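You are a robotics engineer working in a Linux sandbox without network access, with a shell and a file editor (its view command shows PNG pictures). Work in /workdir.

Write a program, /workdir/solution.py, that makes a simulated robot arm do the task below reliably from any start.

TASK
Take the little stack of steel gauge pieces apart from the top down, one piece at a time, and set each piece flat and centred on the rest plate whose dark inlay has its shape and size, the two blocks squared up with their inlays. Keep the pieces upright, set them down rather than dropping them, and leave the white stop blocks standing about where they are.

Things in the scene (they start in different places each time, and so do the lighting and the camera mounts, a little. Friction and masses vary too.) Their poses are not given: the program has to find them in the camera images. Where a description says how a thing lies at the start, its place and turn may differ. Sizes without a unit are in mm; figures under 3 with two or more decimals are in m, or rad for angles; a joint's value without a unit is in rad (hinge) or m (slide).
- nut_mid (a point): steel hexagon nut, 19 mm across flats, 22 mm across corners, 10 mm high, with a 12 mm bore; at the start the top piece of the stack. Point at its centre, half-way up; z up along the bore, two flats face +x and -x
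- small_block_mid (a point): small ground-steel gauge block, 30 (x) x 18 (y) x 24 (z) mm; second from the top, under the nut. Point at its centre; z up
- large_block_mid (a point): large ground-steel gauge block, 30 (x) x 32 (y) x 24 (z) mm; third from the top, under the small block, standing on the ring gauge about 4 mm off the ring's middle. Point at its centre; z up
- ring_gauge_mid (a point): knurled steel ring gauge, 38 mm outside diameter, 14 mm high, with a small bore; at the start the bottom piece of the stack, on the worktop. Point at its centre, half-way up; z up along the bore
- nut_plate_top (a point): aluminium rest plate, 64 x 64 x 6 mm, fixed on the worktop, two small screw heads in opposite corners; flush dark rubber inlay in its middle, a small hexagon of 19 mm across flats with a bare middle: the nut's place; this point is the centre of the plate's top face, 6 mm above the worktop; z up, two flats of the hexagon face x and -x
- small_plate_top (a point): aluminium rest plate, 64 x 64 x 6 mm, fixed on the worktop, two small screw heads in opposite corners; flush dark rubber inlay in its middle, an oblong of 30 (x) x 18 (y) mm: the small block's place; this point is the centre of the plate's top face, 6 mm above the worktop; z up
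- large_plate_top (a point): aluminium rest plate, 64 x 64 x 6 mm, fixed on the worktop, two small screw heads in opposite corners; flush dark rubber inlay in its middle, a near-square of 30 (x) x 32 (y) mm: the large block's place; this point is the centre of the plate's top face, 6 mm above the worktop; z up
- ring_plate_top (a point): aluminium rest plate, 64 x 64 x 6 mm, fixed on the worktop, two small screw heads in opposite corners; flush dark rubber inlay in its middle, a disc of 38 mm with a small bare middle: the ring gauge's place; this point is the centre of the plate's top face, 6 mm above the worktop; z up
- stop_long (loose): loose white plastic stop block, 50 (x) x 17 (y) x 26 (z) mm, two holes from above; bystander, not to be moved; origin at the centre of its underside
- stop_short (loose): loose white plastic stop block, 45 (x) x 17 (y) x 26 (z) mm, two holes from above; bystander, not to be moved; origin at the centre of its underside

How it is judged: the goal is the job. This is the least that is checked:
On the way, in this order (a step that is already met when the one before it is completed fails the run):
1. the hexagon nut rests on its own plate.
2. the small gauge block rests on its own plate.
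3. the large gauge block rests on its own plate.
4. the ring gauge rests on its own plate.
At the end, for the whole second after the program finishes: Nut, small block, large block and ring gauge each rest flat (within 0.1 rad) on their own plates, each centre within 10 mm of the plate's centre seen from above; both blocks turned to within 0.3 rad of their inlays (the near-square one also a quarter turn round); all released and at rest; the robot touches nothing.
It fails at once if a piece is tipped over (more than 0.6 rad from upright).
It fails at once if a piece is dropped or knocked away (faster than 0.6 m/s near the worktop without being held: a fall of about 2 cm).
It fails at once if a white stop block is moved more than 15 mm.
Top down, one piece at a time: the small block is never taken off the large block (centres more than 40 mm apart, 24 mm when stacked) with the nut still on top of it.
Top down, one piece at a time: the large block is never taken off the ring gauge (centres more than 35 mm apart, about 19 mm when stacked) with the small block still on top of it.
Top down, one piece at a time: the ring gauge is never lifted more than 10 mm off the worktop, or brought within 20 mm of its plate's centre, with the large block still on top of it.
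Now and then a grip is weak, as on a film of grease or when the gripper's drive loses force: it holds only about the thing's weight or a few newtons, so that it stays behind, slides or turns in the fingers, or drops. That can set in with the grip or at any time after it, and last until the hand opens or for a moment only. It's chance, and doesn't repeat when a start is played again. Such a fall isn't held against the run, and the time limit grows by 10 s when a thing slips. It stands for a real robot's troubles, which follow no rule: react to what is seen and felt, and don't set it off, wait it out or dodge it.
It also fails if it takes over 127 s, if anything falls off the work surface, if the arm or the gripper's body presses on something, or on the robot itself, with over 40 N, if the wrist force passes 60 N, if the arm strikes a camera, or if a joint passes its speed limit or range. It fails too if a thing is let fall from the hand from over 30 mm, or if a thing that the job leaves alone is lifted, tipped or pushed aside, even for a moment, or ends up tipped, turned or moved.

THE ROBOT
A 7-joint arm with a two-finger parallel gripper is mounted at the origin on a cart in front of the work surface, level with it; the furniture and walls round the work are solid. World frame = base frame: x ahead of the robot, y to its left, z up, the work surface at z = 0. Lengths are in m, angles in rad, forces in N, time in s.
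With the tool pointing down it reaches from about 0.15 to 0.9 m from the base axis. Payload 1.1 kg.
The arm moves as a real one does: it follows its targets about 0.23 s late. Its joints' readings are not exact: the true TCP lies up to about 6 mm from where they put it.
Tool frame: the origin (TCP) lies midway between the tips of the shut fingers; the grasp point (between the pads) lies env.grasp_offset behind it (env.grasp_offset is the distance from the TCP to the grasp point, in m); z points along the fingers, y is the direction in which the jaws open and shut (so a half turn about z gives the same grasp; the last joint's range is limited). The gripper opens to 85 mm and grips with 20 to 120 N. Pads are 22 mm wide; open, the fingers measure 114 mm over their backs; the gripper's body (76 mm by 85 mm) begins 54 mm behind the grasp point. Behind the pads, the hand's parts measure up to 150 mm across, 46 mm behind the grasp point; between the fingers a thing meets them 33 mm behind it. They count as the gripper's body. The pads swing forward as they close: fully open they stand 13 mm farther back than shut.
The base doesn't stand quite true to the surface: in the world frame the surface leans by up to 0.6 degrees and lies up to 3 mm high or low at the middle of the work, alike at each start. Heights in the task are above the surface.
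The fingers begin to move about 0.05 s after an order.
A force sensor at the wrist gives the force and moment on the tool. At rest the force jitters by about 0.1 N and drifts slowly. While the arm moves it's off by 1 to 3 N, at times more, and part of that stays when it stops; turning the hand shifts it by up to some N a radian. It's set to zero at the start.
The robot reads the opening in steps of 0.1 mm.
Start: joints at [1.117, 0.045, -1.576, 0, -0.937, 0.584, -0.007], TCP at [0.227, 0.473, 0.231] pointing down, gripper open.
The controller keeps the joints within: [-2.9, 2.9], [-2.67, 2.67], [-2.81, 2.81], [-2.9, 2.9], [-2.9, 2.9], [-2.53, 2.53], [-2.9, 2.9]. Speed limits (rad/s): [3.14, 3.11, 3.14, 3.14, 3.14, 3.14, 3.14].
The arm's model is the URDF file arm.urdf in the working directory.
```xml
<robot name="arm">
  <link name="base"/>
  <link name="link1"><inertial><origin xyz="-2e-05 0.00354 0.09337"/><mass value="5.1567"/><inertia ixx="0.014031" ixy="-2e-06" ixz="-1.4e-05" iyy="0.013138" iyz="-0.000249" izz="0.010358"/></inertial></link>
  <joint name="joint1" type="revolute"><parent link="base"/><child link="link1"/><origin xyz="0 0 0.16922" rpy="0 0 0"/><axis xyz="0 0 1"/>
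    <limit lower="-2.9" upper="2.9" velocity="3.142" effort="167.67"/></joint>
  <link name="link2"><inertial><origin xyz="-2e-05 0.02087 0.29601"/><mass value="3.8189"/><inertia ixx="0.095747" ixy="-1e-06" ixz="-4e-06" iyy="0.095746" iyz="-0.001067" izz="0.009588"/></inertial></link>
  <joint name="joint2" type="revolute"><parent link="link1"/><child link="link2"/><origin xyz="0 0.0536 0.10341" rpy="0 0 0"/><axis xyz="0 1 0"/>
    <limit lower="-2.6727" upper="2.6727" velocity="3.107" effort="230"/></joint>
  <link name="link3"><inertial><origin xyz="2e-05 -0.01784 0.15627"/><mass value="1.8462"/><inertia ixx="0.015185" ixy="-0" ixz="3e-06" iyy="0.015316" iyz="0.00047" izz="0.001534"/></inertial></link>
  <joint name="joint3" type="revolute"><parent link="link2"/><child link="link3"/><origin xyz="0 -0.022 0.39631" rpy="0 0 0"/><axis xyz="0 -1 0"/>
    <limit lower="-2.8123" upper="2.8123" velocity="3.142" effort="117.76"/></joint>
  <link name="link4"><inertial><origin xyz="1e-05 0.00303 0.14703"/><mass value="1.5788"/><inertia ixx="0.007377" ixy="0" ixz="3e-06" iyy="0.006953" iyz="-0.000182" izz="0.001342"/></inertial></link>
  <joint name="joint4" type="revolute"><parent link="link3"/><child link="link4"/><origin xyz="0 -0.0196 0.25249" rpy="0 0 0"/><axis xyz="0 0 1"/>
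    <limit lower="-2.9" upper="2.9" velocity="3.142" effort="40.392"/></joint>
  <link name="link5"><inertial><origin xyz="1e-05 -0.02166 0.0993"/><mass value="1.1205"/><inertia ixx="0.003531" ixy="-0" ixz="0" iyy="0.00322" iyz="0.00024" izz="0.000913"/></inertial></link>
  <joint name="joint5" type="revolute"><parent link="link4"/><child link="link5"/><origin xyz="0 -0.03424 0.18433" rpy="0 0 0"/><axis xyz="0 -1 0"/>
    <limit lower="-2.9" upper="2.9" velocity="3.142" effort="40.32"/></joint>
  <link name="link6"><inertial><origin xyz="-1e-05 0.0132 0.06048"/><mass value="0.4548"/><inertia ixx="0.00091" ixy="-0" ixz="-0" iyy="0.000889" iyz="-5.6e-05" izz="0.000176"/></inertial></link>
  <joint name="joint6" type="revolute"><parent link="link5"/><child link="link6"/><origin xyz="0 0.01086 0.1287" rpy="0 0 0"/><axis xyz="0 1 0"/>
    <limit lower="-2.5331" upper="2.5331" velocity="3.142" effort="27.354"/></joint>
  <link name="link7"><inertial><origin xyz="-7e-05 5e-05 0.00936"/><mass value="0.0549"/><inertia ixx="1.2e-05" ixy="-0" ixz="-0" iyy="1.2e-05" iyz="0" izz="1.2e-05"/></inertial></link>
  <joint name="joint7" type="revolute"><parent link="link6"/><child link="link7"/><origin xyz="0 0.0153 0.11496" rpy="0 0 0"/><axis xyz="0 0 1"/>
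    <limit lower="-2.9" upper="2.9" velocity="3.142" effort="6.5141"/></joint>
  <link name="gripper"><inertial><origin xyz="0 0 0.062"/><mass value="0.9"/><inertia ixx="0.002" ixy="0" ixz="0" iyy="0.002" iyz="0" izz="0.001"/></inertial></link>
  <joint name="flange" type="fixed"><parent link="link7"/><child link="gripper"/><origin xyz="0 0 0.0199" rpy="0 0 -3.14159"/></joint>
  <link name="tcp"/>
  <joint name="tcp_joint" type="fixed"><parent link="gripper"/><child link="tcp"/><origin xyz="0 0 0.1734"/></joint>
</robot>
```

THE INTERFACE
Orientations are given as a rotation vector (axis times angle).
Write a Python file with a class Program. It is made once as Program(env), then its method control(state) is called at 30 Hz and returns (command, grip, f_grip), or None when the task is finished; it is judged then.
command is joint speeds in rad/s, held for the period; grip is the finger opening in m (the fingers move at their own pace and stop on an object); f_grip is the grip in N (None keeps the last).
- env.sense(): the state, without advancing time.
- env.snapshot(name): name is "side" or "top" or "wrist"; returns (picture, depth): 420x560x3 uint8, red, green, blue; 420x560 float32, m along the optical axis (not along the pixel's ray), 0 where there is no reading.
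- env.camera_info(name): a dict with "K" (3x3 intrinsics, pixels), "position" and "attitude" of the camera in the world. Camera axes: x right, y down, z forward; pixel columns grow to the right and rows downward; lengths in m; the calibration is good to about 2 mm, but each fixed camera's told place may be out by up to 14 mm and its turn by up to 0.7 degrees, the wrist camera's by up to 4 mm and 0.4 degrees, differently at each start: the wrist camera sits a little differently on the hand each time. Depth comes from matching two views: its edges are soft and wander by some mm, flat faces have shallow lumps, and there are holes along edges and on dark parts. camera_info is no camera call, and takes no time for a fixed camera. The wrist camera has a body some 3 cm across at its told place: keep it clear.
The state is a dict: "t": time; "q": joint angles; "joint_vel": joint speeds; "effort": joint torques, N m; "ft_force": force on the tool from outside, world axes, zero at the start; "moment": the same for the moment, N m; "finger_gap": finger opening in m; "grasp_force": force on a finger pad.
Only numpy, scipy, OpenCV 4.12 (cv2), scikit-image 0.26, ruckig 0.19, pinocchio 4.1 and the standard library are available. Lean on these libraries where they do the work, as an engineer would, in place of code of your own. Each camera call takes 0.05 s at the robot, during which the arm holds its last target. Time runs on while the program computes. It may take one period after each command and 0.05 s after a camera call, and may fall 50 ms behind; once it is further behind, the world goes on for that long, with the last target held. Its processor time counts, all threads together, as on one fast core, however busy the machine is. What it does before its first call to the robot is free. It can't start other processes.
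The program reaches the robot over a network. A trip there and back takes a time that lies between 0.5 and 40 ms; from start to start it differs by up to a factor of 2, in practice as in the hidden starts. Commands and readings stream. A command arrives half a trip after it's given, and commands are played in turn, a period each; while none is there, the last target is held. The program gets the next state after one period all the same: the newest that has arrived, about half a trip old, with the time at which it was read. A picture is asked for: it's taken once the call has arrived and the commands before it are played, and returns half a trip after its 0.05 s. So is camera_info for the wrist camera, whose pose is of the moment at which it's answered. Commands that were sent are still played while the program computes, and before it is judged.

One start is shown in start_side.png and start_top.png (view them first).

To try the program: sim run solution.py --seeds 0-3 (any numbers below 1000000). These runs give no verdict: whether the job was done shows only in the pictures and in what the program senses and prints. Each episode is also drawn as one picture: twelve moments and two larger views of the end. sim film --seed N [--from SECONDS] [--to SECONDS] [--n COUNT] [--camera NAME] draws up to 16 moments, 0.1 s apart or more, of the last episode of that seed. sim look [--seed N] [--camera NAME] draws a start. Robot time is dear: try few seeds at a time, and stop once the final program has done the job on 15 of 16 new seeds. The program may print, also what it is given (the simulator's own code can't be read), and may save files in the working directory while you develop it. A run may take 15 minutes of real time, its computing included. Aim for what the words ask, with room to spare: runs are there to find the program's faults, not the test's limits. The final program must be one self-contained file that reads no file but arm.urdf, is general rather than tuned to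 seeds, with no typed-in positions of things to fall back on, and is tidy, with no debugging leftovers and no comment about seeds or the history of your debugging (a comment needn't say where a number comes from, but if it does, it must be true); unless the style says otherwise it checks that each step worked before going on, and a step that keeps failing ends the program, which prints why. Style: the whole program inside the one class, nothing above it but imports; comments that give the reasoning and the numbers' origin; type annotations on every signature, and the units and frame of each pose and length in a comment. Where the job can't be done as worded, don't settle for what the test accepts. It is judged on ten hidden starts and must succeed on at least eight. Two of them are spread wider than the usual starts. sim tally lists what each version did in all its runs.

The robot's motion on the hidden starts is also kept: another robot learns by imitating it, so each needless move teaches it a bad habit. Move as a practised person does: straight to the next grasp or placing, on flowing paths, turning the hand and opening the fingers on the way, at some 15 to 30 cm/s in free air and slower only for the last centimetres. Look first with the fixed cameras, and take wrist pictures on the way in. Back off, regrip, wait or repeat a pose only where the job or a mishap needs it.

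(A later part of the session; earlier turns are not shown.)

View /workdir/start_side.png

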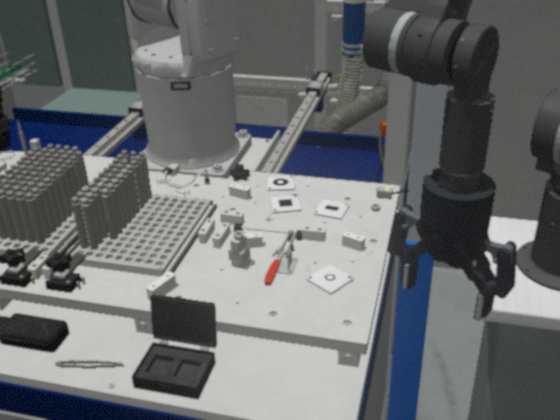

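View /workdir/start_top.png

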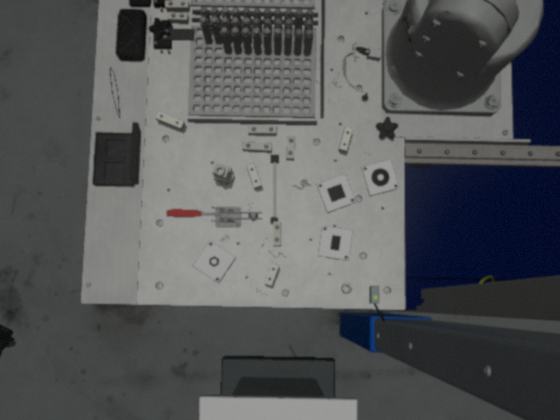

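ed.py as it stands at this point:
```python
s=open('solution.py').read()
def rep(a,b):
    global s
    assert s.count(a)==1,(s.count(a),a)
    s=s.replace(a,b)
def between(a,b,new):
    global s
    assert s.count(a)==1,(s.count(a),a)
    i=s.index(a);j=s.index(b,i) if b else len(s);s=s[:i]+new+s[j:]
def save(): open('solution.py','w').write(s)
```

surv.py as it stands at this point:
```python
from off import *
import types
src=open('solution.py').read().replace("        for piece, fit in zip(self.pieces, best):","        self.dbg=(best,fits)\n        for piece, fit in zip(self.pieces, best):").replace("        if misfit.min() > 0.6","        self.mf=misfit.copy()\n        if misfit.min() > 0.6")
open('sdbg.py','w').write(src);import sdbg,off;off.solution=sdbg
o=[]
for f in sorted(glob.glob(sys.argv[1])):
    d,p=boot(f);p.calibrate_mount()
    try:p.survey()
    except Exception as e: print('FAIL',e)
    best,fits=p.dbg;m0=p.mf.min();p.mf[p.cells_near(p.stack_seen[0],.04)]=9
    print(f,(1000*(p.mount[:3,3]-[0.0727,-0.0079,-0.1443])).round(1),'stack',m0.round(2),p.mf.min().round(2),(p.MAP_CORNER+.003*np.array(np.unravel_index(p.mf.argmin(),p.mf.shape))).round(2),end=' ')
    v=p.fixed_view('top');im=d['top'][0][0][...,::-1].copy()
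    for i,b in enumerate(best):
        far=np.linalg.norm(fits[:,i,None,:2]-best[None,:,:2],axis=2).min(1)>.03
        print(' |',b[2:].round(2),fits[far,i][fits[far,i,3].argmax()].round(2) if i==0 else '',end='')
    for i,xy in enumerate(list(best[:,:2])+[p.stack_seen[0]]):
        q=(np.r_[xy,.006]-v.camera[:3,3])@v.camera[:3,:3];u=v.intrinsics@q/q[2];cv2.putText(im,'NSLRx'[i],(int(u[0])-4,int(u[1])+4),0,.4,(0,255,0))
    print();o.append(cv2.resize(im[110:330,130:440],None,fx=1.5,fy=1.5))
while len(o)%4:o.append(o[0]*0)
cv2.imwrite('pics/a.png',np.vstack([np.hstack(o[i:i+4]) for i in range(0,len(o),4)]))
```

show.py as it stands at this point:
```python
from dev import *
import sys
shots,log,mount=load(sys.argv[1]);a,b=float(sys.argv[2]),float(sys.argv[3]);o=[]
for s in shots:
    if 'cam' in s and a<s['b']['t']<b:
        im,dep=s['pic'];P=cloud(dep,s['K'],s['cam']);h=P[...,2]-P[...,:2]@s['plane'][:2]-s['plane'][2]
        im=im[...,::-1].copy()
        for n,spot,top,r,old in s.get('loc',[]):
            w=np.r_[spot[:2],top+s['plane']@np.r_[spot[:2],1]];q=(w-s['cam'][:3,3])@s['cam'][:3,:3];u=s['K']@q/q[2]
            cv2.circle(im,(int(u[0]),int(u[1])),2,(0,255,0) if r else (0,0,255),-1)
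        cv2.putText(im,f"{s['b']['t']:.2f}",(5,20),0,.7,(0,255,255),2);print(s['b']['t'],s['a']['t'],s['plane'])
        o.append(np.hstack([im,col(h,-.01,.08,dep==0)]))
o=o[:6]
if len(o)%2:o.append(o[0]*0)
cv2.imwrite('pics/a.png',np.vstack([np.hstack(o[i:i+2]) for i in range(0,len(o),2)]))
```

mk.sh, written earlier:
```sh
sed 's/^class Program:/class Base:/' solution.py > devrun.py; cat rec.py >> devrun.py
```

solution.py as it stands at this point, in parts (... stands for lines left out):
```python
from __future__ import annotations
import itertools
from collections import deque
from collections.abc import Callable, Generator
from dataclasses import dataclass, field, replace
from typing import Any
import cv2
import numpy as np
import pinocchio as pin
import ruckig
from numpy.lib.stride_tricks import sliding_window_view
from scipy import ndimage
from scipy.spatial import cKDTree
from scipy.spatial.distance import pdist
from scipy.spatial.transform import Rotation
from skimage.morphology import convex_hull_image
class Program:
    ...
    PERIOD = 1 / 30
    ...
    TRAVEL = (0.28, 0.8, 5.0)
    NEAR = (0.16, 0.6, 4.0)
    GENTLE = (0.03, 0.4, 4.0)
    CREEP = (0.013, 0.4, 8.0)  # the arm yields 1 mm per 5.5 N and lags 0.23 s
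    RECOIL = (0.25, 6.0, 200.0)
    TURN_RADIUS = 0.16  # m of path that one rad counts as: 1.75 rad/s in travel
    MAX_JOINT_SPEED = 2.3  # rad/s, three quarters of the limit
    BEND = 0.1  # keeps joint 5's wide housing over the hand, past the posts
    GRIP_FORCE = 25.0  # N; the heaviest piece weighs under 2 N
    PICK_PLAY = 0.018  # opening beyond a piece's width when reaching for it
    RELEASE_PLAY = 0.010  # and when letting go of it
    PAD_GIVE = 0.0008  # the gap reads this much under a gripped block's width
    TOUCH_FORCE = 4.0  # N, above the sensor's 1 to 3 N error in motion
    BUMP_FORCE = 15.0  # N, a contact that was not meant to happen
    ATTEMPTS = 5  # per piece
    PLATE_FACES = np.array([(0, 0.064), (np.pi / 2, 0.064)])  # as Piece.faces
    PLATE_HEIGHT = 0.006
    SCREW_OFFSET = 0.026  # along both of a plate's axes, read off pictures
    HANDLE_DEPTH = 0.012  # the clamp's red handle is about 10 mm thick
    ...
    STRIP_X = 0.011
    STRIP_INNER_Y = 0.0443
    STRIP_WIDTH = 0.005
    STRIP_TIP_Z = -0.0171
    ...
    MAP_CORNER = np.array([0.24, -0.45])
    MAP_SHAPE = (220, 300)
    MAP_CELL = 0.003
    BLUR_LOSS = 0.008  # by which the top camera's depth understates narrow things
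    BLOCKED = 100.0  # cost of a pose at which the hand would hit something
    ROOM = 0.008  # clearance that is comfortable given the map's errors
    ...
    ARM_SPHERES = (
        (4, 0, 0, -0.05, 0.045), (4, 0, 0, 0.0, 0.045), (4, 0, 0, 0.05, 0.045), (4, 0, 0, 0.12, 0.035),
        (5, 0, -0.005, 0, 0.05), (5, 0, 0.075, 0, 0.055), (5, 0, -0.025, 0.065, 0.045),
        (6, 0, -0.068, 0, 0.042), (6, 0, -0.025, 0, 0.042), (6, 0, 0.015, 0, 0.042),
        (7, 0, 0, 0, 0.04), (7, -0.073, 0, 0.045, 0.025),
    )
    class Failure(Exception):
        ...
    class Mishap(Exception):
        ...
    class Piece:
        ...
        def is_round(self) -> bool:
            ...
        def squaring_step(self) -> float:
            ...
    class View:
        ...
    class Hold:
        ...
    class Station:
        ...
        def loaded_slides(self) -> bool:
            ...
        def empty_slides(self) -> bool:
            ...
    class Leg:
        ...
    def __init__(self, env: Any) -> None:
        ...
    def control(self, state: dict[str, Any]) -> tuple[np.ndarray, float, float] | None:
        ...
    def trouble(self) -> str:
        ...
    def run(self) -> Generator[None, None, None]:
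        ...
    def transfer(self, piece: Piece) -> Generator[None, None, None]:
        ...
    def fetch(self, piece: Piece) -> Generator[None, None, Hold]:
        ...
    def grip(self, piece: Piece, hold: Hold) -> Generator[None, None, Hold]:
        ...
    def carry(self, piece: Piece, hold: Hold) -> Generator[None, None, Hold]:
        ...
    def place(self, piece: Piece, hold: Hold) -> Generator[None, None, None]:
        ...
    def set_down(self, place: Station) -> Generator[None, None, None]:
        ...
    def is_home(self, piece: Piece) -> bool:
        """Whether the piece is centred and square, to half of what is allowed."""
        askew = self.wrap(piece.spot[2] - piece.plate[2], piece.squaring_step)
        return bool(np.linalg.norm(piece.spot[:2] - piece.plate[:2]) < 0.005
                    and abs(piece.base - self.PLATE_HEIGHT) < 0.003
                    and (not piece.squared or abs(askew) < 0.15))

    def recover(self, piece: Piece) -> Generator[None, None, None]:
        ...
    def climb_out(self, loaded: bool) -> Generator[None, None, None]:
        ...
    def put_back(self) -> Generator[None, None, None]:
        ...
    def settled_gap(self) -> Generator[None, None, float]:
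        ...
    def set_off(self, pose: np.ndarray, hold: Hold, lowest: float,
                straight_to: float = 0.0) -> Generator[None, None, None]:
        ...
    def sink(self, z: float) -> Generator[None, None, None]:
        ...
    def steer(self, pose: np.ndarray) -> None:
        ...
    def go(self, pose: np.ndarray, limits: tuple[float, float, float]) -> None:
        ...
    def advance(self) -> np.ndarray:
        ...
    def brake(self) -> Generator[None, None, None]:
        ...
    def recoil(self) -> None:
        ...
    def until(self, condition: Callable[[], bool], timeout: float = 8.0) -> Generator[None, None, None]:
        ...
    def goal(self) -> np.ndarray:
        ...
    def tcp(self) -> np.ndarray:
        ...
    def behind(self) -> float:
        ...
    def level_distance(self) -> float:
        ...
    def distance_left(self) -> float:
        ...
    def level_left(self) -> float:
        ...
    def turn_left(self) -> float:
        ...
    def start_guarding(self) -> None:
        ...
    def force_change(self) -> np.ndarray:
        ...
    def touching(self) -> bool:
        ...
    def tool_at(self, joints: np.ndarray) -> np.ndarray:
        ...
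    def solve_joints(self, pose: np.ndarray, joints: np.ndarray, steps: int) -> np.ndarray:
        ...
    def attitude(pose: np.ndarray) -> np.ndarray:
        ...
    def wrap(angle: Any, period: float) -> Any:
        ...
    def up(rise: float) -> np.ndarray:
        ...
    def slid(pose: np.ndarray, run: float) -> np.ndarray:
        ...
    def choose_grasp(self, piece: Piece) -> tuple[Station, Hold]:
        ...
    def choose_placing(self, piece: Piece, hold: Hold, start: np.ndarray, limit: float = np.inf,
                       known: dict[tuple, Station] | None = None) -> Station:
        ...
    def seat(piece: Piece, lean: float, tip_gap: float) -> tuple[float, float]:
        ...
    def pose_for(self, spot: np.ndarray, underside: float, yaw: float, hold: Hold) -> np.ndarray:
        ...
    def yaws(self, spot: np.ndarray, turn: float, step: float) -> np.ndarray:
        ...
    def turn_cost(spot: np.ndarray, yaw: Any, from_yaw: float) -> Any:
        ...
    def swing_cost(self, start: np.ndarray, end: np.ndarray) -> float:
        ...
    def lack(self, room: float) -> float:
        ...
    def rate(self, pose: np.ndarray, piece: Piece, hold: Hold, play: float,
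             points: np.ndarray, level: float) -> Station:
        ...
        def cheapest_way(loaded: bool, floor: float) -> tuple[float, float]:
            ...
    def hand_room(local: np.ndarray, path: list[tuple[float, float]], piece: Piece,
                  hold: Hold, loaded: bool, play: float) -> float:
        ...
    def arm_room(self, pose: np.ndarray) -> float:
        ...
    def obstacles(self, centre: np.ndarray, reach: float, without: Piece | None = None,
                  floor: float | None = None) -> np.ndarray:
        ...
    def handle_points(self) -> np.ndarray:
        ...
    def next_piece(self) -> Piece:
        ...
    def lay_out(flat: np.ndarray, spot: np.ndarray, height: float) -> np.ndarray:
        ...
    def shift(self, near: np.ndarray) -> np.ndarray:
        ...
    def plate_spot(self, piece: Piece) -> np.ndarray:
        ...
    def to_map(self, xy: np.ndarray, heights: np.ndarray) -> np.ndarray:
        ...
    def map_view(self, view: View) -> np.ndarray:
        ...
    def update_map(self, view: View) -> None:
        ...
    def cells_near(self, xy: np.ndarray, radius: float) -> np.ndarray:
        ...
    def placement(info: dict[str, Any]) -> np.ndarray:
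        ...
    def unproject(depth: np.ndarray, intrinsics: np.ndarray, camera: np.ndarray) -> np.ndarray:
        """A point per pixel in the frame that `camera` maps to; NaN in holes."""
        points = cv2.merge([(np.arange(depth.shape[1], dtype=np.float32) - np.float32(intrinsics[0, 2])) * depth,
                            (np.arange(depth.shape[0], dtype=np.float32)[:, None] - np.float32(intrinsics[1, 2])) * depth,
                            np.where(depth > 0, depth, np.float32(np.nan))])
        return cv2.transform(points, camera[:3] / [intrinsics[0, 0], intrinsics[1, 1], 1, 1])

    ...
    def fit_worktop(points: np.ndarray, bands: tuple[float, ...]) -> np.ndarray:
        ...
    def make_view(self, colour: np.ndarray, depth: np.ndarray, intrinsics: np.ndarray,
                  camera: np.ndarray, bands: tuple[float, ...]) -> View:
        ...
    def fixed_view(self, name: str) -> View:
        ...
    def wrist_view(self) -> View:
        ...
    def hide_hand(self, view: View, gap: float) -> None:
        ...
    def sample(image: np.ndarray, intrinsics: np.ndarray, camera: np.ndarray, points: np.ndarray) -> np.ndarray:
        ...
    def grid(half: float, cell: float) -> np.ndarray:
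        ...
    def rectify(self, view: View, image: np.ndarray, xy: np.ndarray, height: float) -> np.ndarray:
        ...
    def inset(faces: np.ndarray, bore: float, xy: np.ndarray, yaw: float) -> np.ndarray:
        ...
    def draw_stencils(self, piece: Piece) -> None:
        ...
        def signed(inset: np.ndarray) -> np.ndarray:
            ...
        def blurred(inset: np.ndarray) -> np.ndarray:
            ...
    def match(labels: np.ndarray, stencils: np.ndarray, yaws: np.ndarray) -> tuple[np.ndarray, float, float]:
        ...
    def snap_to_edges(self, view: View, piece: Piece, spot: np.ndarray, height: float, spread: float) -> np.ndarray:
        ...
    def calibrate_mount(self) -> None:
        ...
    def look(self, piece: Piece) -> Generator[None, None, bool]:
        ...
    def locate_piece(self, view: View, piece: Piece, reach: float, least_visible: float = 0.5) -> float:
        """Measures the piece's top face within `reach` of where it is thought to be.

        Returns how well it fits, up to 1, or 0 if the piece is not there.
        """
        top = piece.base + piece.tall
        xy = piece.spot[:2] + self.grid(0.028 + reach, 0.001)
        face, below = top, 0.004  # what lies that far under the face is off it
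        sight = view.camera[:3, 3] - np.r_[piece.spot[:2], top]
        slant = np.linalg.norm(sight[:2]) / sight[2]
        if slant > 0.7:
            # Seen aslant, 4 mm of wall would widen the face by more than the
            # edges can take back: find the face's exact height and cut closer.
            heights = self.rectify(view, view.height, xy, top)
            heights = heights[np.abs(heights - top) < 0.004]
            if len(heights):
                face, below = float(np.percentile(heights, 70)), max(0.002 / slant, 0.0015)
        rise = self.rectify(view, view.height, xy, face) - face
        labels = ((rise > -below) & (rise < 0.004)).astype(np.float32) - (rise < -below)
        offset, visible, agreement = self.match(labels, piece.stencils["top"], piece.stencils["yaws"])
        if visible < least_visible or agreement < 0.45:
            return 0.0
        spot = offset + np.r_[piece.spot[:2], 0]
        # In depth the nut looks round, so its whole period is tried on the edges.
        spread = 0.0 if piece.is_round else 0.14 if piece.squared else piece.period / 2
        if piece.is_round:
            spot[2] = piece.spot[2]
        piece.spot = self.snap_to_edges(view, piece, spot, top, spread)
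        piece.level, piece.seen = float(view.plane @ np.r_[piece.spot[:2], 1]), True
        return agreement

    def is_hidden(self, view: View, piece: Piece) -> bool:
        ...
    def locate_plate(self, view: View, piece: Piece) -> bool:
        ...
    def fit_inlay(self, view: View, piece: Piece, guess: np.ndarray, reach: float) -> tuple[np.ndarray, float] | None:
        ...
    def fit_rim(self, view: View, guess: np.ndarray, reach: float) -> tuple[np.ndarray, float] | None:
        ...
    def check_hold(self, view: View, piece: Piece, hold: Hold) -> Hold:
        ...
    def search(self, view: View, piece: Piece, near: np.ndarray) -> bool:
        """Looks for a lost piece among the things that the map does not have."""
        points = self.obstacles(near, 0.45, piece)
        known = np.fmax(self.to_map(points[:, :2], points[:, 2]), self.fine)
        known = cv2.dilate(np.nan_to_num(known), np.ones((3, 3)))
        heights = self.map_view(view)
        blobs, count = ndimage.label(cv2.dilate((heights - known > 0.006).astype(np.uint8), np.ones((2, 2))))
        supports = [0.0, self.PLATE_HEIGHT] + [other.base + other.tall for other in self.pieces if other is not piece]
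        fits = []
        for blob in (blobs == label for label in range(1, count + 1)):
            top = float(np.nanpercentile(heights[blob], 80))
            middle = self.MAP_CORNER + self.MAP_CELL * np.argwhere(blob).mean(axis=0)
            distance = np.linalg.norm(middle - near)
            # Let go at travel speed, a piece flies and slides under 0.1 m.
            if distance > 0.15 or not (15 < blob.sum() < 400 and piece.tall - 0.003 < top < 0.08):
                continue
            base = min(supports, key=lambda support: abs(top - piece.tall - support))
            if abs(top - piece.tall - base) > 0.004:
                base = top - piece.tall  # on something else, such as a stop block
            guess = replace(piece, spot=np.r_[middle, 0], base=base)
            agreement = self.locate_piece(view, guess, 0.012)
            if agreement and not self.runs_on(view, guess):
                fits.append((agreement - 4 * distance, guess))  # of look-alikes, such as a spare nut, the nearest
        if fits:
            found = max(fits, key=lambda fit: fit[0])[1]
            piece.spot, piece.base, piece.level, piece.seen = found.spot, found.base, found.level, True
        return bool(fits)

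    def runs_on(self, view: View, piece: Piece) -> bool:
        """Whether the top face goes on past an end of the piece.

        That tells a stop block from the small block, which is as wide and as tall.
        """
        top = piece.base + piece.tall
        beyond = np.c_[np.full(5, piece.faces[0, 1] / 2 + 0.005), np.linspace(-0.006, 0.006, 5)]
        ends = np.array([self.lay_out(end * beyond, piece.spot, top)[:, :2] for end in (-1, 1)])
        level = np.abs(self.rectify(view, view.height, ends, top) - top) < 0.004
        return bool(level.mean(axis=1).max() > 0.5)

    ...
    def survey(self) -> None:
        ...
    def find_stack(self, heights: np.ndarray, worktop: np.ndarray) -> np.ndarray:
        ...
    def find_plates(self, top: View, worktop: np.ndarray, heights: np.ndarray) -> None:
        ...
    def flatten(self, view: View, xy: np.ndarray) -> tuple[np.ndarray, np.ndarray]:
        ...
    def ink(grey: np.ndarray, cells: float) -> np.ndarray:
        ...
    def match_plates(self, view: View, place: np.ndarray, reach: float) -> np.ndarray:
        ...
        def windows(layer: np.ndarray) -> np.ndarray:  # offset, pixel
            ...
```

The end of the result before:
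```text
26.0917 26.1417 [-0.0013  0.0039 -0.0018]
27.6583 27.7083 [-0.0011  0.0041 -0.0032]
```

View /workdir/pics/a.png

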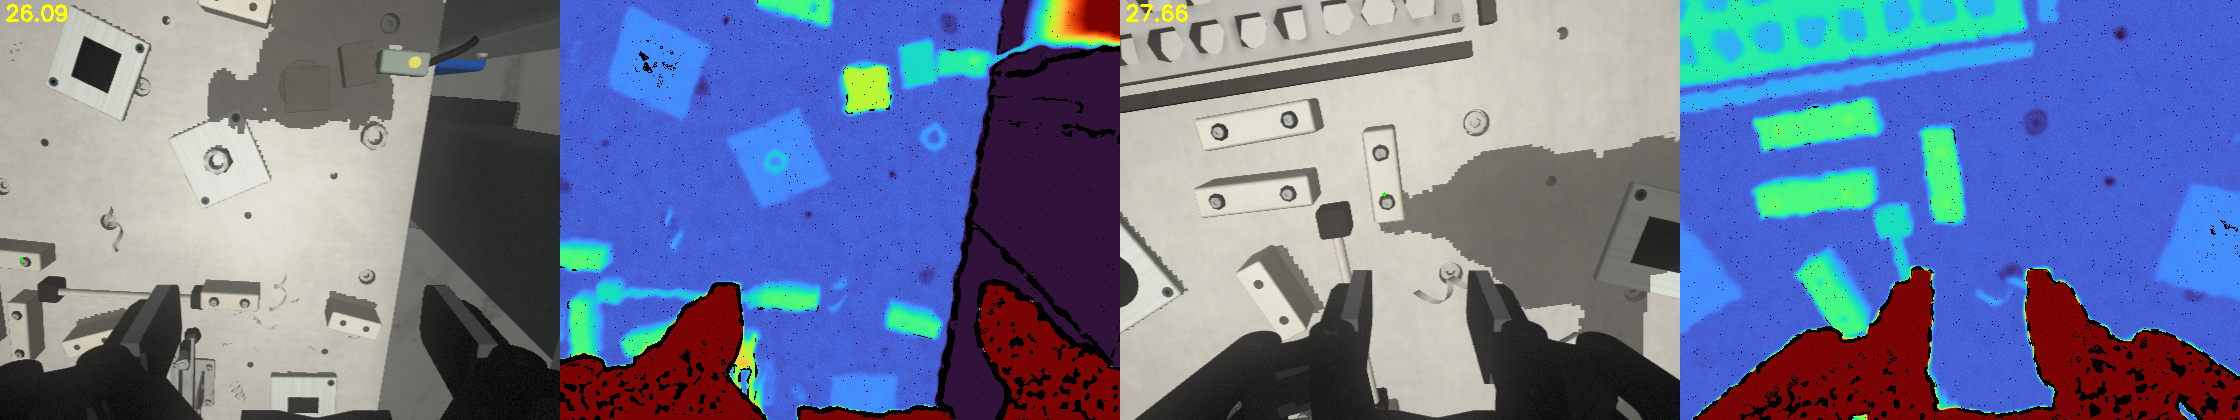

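```bash
cd /workdir && cat > /tmp/e.py <<'E'
import sys; sys.path.insert(0,'/workdir')
from ed import *
rep('''            if agreement and not self.runs_on(view, guess):
                fits.append((agreement - 4 * distance, guess))  # of look-alikes, such as a spare nut, the nearest
''','''            if agreement and not self.is_stop_block(view, guess):
                # Of look-alikes, such as a spare nut, the nearest wins.
                fits.append((agreement - 4 * distance, guess))
''')
between('''    def runs_on(''','''        top = piece.base + piece.tall
        beyond''','''    def is_stop_block(self, view: View, piece: Piece) -> bool:
        """Whether what was taken for the piece is a stop block.

        Those match the small block's width and height to 2 mm, but their top
        goes on past one of its ends.
        """
        if not piece.squared or piece.faces[:, 1].min() > 0.02:
            return False
''')
rep('''            # Let go at travel speed, a piece flies and slides under 0.1 m.
''','''            # Let go at travel speed, a piece flies and slides well under 0.15 m.
''')
save()
E
python /tmp/e.py; awk 'length>120{print FILENAME":"FNR": "length": "$0}' solution.py; python -m pyflakes solution.py 2>&1 | head; python - <<'E'
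import ast,re
s=open('/workdir/solution.py').read();t=ast.parse(s)
for n in ast.walk(t):
    if isinstance(n,ast.FunctionDef):
        if n.returns is None or any(a.annotation is None and a.arg!='self' for a in n.args.args): print('ann',n.name)
        if len(re.findall(r'\b'+n.name+r'\b',s))<2: print('unused',n.name)
for w in set(re.findall(r'^    ([A-Z_]+) =',s,re.M))|set(re.findall(r'self\.(\w+)(?::[^=\n]+)? = ',s)):
    if len(re.findall(r'\b'+w+r'\b',s))<2: print('unused',w)
for n in t.body:
    if isinstance(n,(ast.Import,ast.ImportFrom)):
        for a in n.names:
            if len(re.findall(r'\b'+(a.asname or a.name)+r'\b',s))<2: print('imp',a.name)
E
```

```text
solution.py:390: 121:         piece.placed = self.is_hidden(view, piece) or (self.locate_piece(view, piece, 0.015) > 0 and self.is_home(piece))
solution.py:769: 123:         return self.lack(min(self.arm_room(start + share * (end - start) + self.up(0.06)) for share in (0.2, 0.5, 0.8, 1)))
solution.py:965: 122:                             (np.arange(depth.shape[0], dtype=np.float32)[:, None] - np.float32(intrinsics[1, 2])) * depth,
solution.py:1079: 136:             "plate": np.array([self.inset(self.PLATE_FACES, 0, wide, yaw) > 0.001 for yaw in plate_yaws], np.float32).reshape(24, -1).T,
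solution.py:1260: 125:         fits = [self.match(np.where(clear, np.clip(8 - 8 * grey / limit, -1, 1), 0), piece.stencils["top"][near], yaws[near])
solution.py:1435: 126:         flat = ndimage.map_coordinates(allowed, np.moveaxis((fits[..., :2] - self.MAP_CORNER) / self.MAP_CELL, 2, 0), order=0)
unused __init__
imp annotations
```

```bash
cd /workdir && cat > /tmp/e.py <<'E'
import sys; sys.path.insert(0,'/workdir')
from ed import *
rep('''        piece.placed = self.is_hidden(view, piece) or (self.locate_piece(view, piece, 0.015) > 0 and self.is_home(piece))
''','''        piece.placed = (self.is_hidden(view, piece)
                        or (self.locate_piece(view, piece, 0.015) > 0 and self.is_home(piece)))
''')
rep('''        return self.lack(min(self.arm_room(start + share * (end - start) + self.up(0.06)) for share in (0.2, 0.5, 0.8, 1)))
''','''        poses = [start + share * (end - start) + self.up(0.06) for share in (0.2, 0.5, 0.8, 1)]
        return self.lack(min(map(self.arm_room, poses)))
''')
between('''        points = cv2.merge([(np.arange''','''        return cv2.transform(points, camera[:3]''','''        columns = np.arange(depth.shape[1], dtype=np.float32) - np.float32(intrinsics[0, 2])
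        rows = np.arange(depth.shape[0], dtype=np.float32)[:, None] - np.float32(intrinsics[1, 2])
        points = cv2.merge([columns * depth, rows * depth, np.where(depth > 0, depth, np.float32(np.nan))])
''')
rep('''            "plate": np.array([self.inset(self.PLATE_FACES, 0, wide, yaw) > 0.001 for yaw in plate_yaws], np.float32).reshape(24, -1).T,
''','''            "plate": np.array([self.inset(self.PLATE_FACES, 0, wide, yaw).ravel() > 0.001
                               for yaw in plate_yaws], np.float32).T,
''')
rep('''        fits = [self.match(np.where(clear, np.clip(8 - 8 * grey / limit, -1, 1), 0), piece.stencils["top"][near], yaws[near])
                for limit in darkest * np.array([1.5, 2.1, 2.9])]
''','''        labels = [np.where(clear, np.clip(8 - 8 * grey / (darkest * factor), -1, 1), 0) for factor in (1.5, 2.1, 2.9)]
        fits = [self.match(layer, piece.stencils["top"][near], yaws[near]) for layer in labels]
''')
rep('''        flat = ndimage.map_coordinates(allowed, np.moveaxis((fits[..., :2] - self.MAP_CORNER) / self.MAP_CELL, 2, 0), order=0)
        fits[..., 3] *= flat
''','''        fit_cells = np.moveaxis((fits[..., :2] - self.MAP_CORNER) / self.MAP_CELL, 2, 0)
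        fits[..., 3] *= ndimage.map_coordinates(allowed, fit_cells, order=0)
''')
save()
E
python /tmp/e.py; awk 'length>120' solution.py; python surv.py 'data/s*.pkl' 2>&1 | tail -30; sim run solution.py --seeds 200-203
```

```text
data/s00.pkl [ 1.5 -1.7  2.8] stack 0.25 0.98 [0.53 0.06]  | [0.26 0.97 1.  ] [0.65 0.02 1.18 0.64 1.  ] | [2.49 0.98 1.  ]  | [2.75 0.98 1.  ]  | [3.01 0.97 1.  ] 
data/s01.pkl [0.9 2.4 2.6] stack 0.38 0.97 [0.51 0.08]  | [3.01 0.95 1.  ] [0.5  0.03 2.49 0.62 1.  ] | [0.   0.97 1.  ]  | [0.   0.98 1.  ]  | [2.88 0.98 1.  ] 
data/s02.pkl [ 2.4 -0.6  1. ] stack 0.28 1.03 [ 0.72 -0.21]  | [2.62 0.94 1.  ] [0.65 0.02 1.18 0.67 1.  ] | [2.75 0.98 1.  ]  | [0.13 0.98 1.  ]  | [2.75 0.97 1.  ] 
data/s03.pkl [-1.3 -0.4  4.2] stack 0.36 1.03 [0.52 0.11]  | [2.75 0.92 1.  ] [0.51 0.   2.49 0.67 1.  ] | [0.   0.98 1.  ]  | [0.52 0.99 1.  ]  | [2.88 0.98 1.  ] 
data/s04.pkl [-1.9 -0.3  0.4] stack 0.3 0.97 [0.51 0.12]  | [2.75 0.93 1.  ] [0.52 0.18 0.92 0.71 0.11] | [0.   0.98 1.  ]  | [3.01 0.98 0.61]  | [0.13 0.98 1.  ] 
data/s05.pkl [-3.6 -1.   0. ] stack 0.24 1.01 [0.52 0.06]  | [2.62 0.92 1.  ] [0.64 0.02 0.52 0.56 1.  ] | [2.88 0.97 1.  ]  | [0.39 0.98 1.  ]  | [2.62 0.97 1.  ] 
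data/s06.pkl [-0.5 -1.5  4.9] stack 0.18 1.06 [0.52 0.05]  | [2.88 0.93 1.  ] [0.64 0.02 0.52 0.56 1.  ] | [0.39 0.98 1.  ]  | [0.39 0.97 1.  ]  | [3.01 0.98 1.  ] 
data/s07.pkl [-0.6  0.8  2.9] stack 0.25 1.04 [0.52 0.12]  | [0.39 0.92 1.  ] [0.51 0.01 2.49 0.73 1.  ] | [2.88 0.97 1.  ]  | [0.13 0.97 1.  ]  | [0.65 0.97 1.  ] 
data/s08.pkl [-0.2  1.4  3.4] stack 0.25 0.94 [0.52 0.12]  | [3.01 0.96 1.  ] [0.51 0.01 2.36 0.71 1.  ] | [2.88 0.98 1.  ]  | [3.01 0.98 1.  ]  | [0.13 0.98 1.  ] 
data/s09.pkl [-0.3 -1.9  2.1] stack 0.36 1.14 [0.7  0.32]  | [0.52 0.91 1.  ] [0.53 0.06 0.52 0.73 1.  ] | [2.62 0.97 1.  ]  | [0.39 0.98 1.  ]  | [0.26 0.98 1.  ] 
data/s10.pkl [1.5 2.2 0.9] stack 0.23 1.08 [0.53 0.2 ]  | [0.39 0.95 1.  ] [0.5  0.02 2.36 0.6  1.  ] | [3.01 0.97 1.  ]  | [0.52 0.98 1.  ]  | [0.52 0.99 1.  ] 
data/s101.pkl [ 0.8 -0.5  3.7] stack 0.27 1.06 [ 0.71 -0.22]  | [3.01 0.86 0.42] [0.51 0.01 2.36 0.68 1.  ] | [0.26 0.97 1.  ]  | [0.13 0.98 1.  ]  | [3.01 0.98 1.  ] 
data/s103.pkl [ 0.1 -1.7  3.4] stack 0.32 0.91 [0.52 0.09]  | [0.26 0.92 1.  ] [0.51 0.04 2.49 0.65 1.  ] | [0.26 0.97 1.  ]  | [2.62 0.97 1.  ]  | [0.13 0.97 1.  ] 
data/s106.pkl [-1.1 -0.7  3.1] stack 0.24 1.03 [0.52 0.11]  | [2.75 0.93 1.  ] [0.64 0.01 1.31 0.66 1.  ] | [2.62 0.97 1.  ]  | [2.62 0.98 1.  ]  | [0.26 0.97 1.  ] 
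data/s11.pkl [ 2.7 -1.2 -0.3] stack 0.24 1.01 [ 0.7  -0.21]  | [2.75 0.93 1.  ] [ 0.38 -0.11  0.13  0.63  1.  ] | [0.   0.98 1.  ]  | [0.39 0.98 1.  ]  | [0.13 0.96 1.  ] 
data/s111.pkl [ 0.9 -1.1  1.9] stack 0.28 1.14 [0.52 0.05]  | [0.52 0.93 1.  ] [ 0.38 -0.15  2.62  0.6   1.  ] | [0.26 0.98 1.  ]  | [0.52 0.98 1.  ]  | [2.62 0.98 1.  ] 
data/s116.pkl [-4.   2.1  0.9] stack 0.39 0.87 [0.51 0.08]  | [0.   0.94 1.  ] [0.5  0.03 2.49 0.7  1.  ] | [2.75 0.98 1.  ]  | [2.88 0.99 1.  ]  | [2.75 0.98 1.  ] 
data/s12.pkl [-2.3 -0.   4.7] stack 0.28 1.07 [0.52 0.07]  | [2.62 0.94 1.  ] [0.51 0.02 2.49 0.65 1.  ] | [0.   0.97 1.  ]  | [0.   0.98 1.  ]  | [2.75 0.98 1.  ] 
data/s121.pkl [-3.6 -2.5  4.9] stack 0.27 0.98 [0.5  0.11]  | [3.01 0.97 1.  ] [0.63 0.01 1.18 0.76 1.  ] | [0.26 0.97 1.  ]  | [0.13 0.99 1.  ]  | [2.62 0.96 1.  ] 
data/s123.pkl [0.1 0.3 2.9] stack 0.34 0.88 [ 0.72 -0.2 ]  | [2.88 0.92 1.  ] [0.51 0.03 2.36 0.63 1.  ] | [2.88 0.97 1.  ]  | [0.13 0.98 1.  ]  | [0.   0.97 1.  ] 
data/s125.pkl [-1.  -1.6  2.4] stack 0.27 1.04 [0.51 0.06]  | [0.39 0.93 1.  ] [0.49 0.01 2.49 0.66 1.  ] | [0.26 0.96 0.2 ]  | [2.62 0.99 1.  ]  | [0.26 0.97 1.  ] 
data/s13.pkl [-0.7 -2.2  3.7] stack 0.19 1.16 [ 0.72 -0.21]  | [2.49 0.94 1.  ] [0.52 0.02 2.49 0.7  1.  ] | [0.39 0.99 1.  ]  | [3.01 0.99 1.  ]  | [0.   0.97 0.45] 
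data/s14.pkl [ 0.8 -1.2  2.7] stack 0.25 1.02 [0.51 0.08]  | [0.26 0.93 1.  ] [ 0.37 -0.12  0.    0.61  1.  ] | [2.62 0.98 1.  ]  | [0.   0.98 1.  ]  | [2.88 0.97 1.  ] 
data/s141.pkl [ 1.3 -1.1  4.4] stack 0.26 1.07 [0.51 0.05]  | [2.88 0.97 1.  ] [ 0.36 -0.14  0.26  0.62  1.  ] | [3.01 0.98 1.  ]  | [2.75 0.98 1.  ]  | [2.88 0.98 1.  ] 
data/s145.pkl [ 0.7 -0.7  6. ] stack 0.22 1.07 [0.52 0.13]  | [0.26 0.88 1.  ] [0.5  0.02 2.49 0.67 1.  ] | [3.01 0.97 0.54]  | [0.   0.98 1.  ]  | [2.75 0.98 1.  ] 
data/s15.pkl [-1.   3.3  3.6] stack 0.25 1.0 [0.52 0.06]  | [3.01 0.94 1.  ] [0.5  0.02 2.49 0.72 1.  ] | [0.39 0.98 1.  ]  | [0.52 0.98 1.  ]  | [0.52 0.98 1.  ] 
seed 200: ran (30.12 s, 0.47 s of it while the program computed)
  peaks (forces smoothed over 0.04 s; joint_speed as a share of its limit): {'wrist_N': 14.88, 'joint_speed': 0.49}
  printed:
    nut, attempt 1: it is not seen sitting properly on its plate
    All four pieces rest on their plates.
seed 201: ran (26.87 s, 0.33 s of it while the program computed)
  peaks (forces smoothed over 0.04 s; joint_speed as a share of its limit): {'wrist_N': 14.17, 'joint_speed': 0.55}
  printed:
    All four pieces rest on their plates.
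seed 202: ran (29.57 s, 0.28 s of it while the program computed)
  peaks (forces smoothed over 0.04 s; joint_speed as a share of its limit): {'wrist_N': 14.6, 'joint_speed': 0.39}
  printed:
    All four pieces rest on their plates.
seed 203: ran (30.91 s, 0.27 s of it while the program computed)
  peaks (forces smoothed over 0.04 s; joint_speed as a share of its limit): {'wrist_N': 16.48, 'joint_speed': 0.54}
  printed:
    large block, attempt 1: it slipped out of the fingers
    All four pieces rest on their plates.
seed 200 drawn, picture: /workdir/pics/film_58_200.png
seed 201 drawn, picture: /workdir/pics/film_58_201.png
seed 202 drawn, picture: /workdir/pics/film_58_202.png
seed 203 drawn, picture: /workdir/pics/film_58_203.png
4 run
```

View /workdir/pics/film_58_200.png

View /workdir/pics/film_58_203.png

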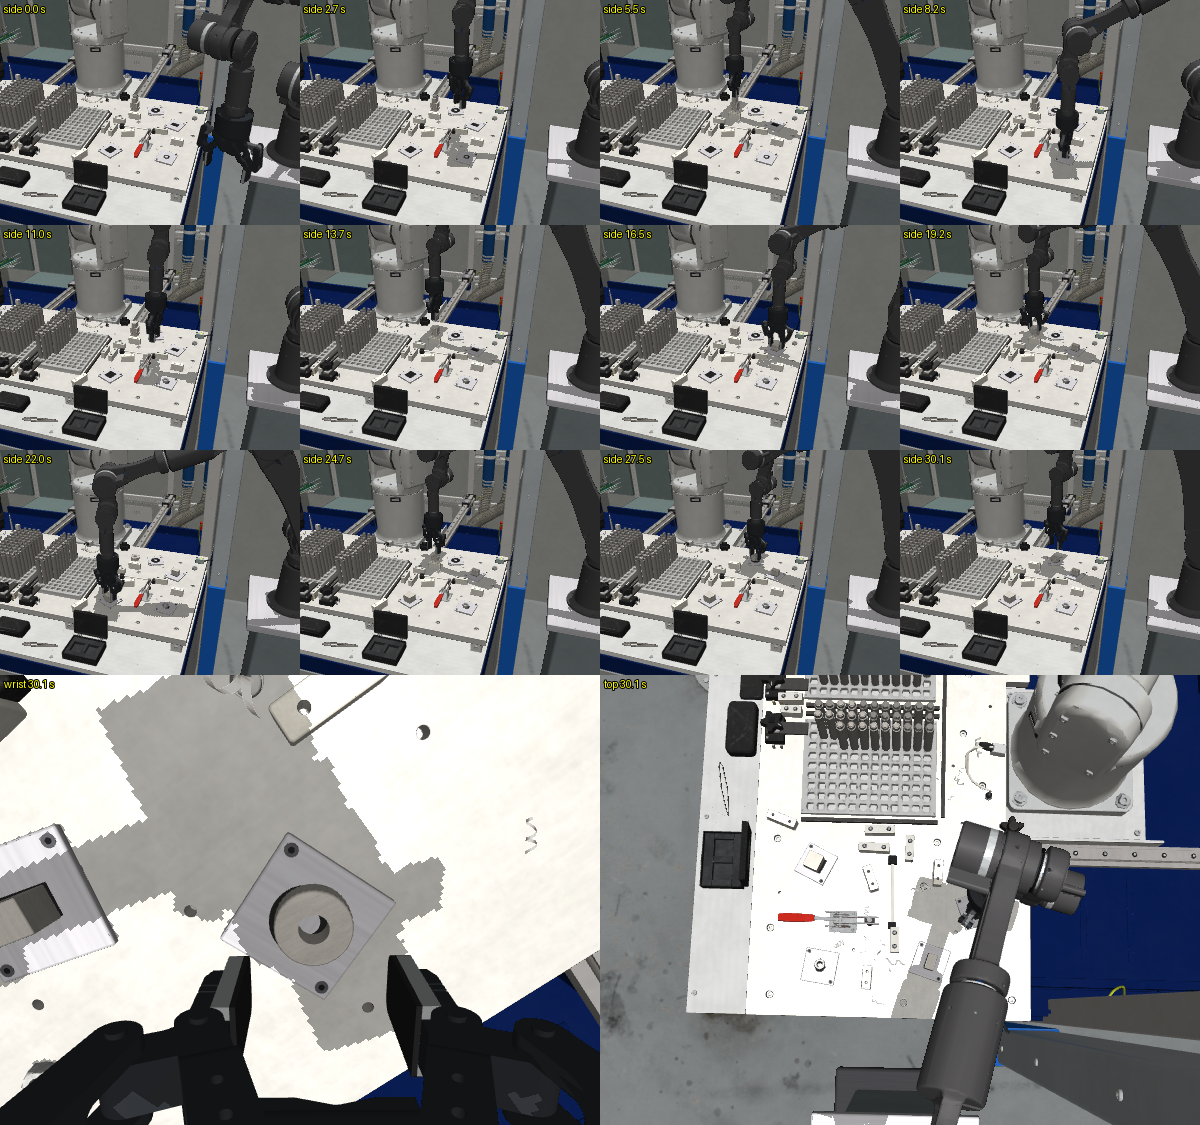

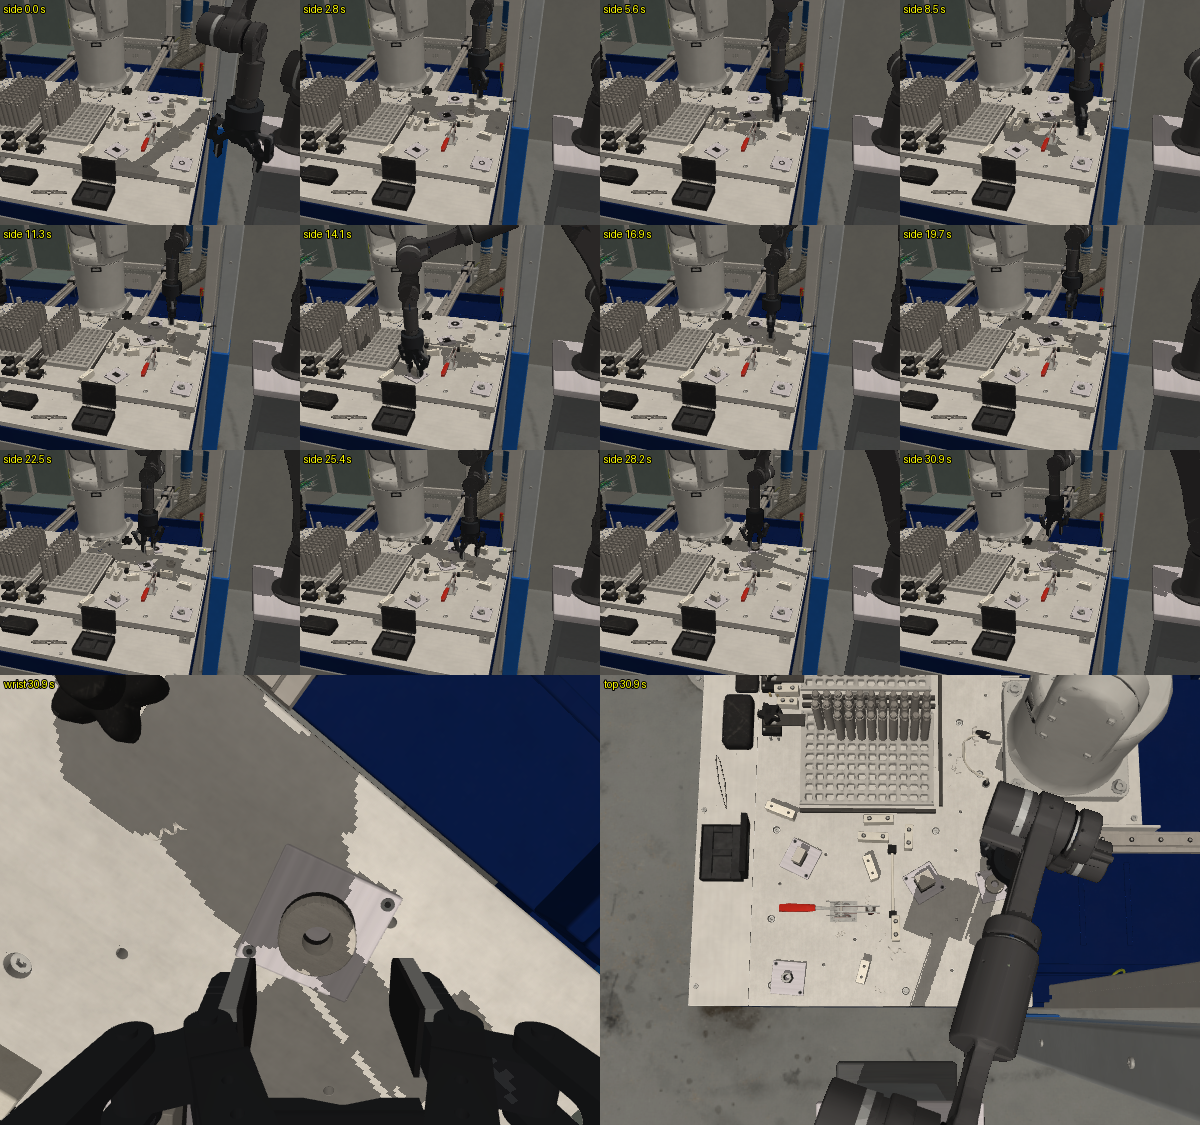

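```bash
cd /workdir && sh mk.sh && cat >> devrun.py <<'E'
Rec=Program
class Program(Rec):
    def control(s,st):
        if s.pieces[0].placed: s.flush(); return None
        return super().control(st)
E
sim run devrun.py --seeds 200 > out.txt; cat out.txt; python show.py $(grep -oP 'file \K\d+' out.txt) 3 12
```

View /workdir/pics/a.png

```text
seed 200: ran (11.09 s, 0.17 s of it while the program computed)
  peaks (forces smoothed over 0.04 s; joint_speed as a share of its limit): {'wrist_N': 15.14, 'joint_speed': 0.33}
  printed:
    file 34935
    2.45 piece nut False [ 0.633 -0.147  0.   ] d [0. 0. 0.] [0. 0.] lev 0.0
    2.53  plate nut True d [11.  11.5  0. ] [1.   0.79] lev -0.002
    2.53  plate ring gauge True d [6. 5. 0.] [0.78 0.83] lev -0.0042
    3.00 piece nut True [ 0.637  -0.138   0.5411] d [4.   9.   0.54] [0.99 0.88] lev -0.0048
    3.00 piece small block True [ 0.636  -0.139   1.5617] d [-1.   -1.    1.02] [0.46 0.88] lev -0.0048
    3.45 piece nut True [ 0.6365 -0.1375  0.48  ] d [-0.5   0.5  -0.06] [0.98 0.83] lev -0.0052
    3.45 piece small block True [ 0.64   -0.14    1.4399] d [ 4.   -1.   -0.12] [0.54 0.91] lev -0.0052
    3.53  plate ring gauge True d [0. 0. 0.] [0.9  0.92] lev -0.0049
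    4.73 GRIP nut 0.018 lean 0.0 yaw -0.0436 off [ 0.6 -0.2  1.4] [-0.7 -0.5  6.7]
    7.92 DOWN [1.  0.4 0.1] yaw -0.0436 cost 0.01 False False
    8.45 piece nut True [0.435  0.154  0.6021] d [5.   0.5  3.26] [1.   0.91] lev -0.003 ERR [ 5.    0.5  -2.41]
    nut, attempt 1: it is not seen sitting properly on its plate
    9.71 piece nut True [0.4321 0.1543 0.5847] d [-1.5  -2.5   0.58] [1.   0.88] lev -0.002 ERR [ 2.09  0.76 -2.43]
seed 200 drawn, picture: /workdir/pics/film_59_200.png
1 run
3.45 3.5 [-0.0036  0.006  -0.0021]
6.6 6.65 [-0.0017  0.0074 -0.0025]
8.45 8.5083 [-0.0018  0.0073 -0.0034]
9.7083 9.7583 [-0.001   0.0072 -0.0027]
```

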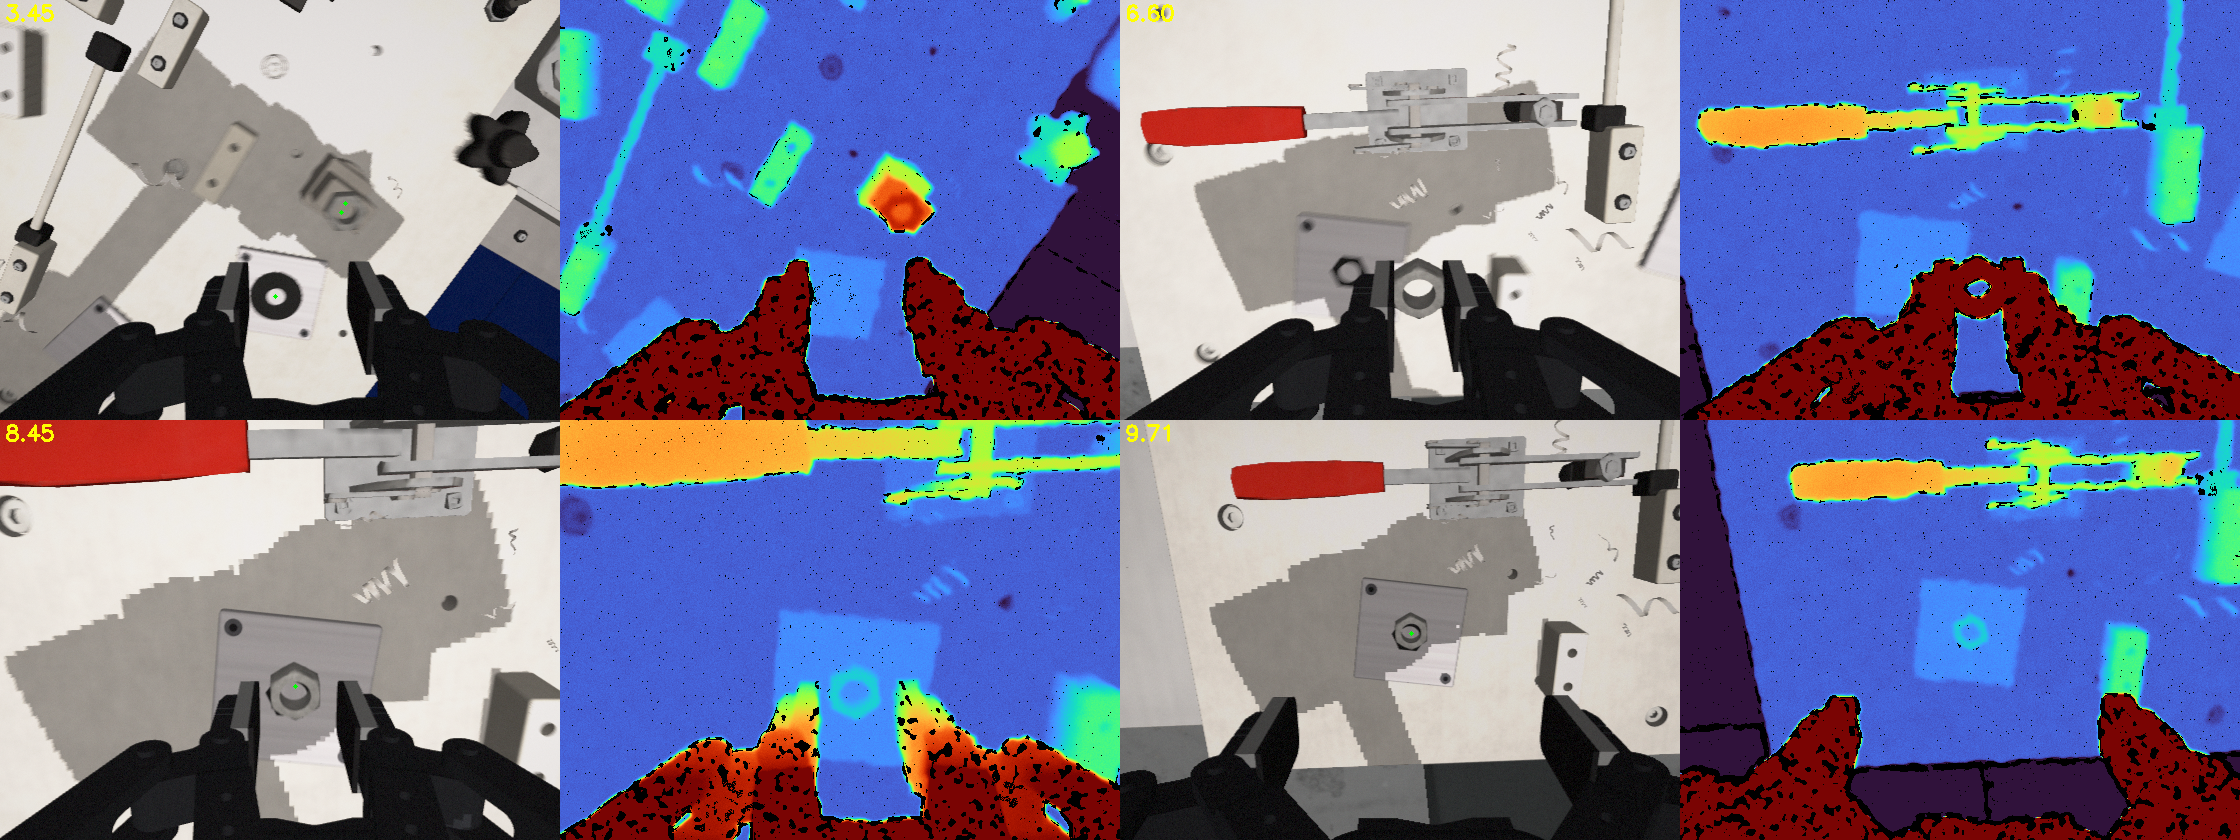

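```bash
cd /workdir && cat > /tmp/e.py <<'E'
import sys; sys.path.insert(0,'/workdir')
from ed import *
rep('''        """Whether the piece is centred and square, to half of what is allowed."""
''','''        """Whether the piece is centred and square.

        The limits are what is allowed, less what the pictures may be out by.
        """
''')
rep("piece.plate[:2]) < 0.005\n","piece.plate[:2]) < 0.0065\n")
save()
E
python /tmp/e.py; sim run solution.py --seeds 204-207
```

```text
seed 204: ran (30.42 s, 0.23 s of it while the program computed)
  peaks (forces smoothed over 0.04 s; joint_speed as a share of its limit): {'wrist_N': 16.08, 'joint_speed': 0.46}
  printed:
    All four pieces rest on their plates.
seed 205: ran (31.71 s, 0.22 s of it while the program computed)
  peaks (forces smoothed over 0.04 s; joint_speed as a share of its limit): {'wrist_N': 18.02, 'joint_speed': 0.57}
  printed:
    ring gauge, attempt 1: it slipped out of the fingers
    All four pieces rest on their plates.
seed 206: ran (28.48 s, 0.32 s of it while the program computed)
  peaks (forces smoothed over 0.04 s; joint_speed as a share of its limit): {'wrist_N': 15.46, 'joint_speed': 0.43}
  printed:
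    All four pieces rest on their plates.
seed 207: ran (28.36 s, 0.33 s of it while the program computed)
  peaks (forces smoothed over 0.04 s; joint_speed as a share of its limit): {'wrist_N': 13.12, 'joint_speed': 0.44}
  printed:
    All four pieces rest on their plates.
seed 204 drawn, picture: /workdir/pics/film_63_204.png
seed 205 drawn, picture: /workdir/pics/film_63_205.png
seed 206 drawn, picture: /workdir/pics/film_63_206.png
seed 207 drawn, picture: /workdir/pics/film_63_207.png
4 run
```

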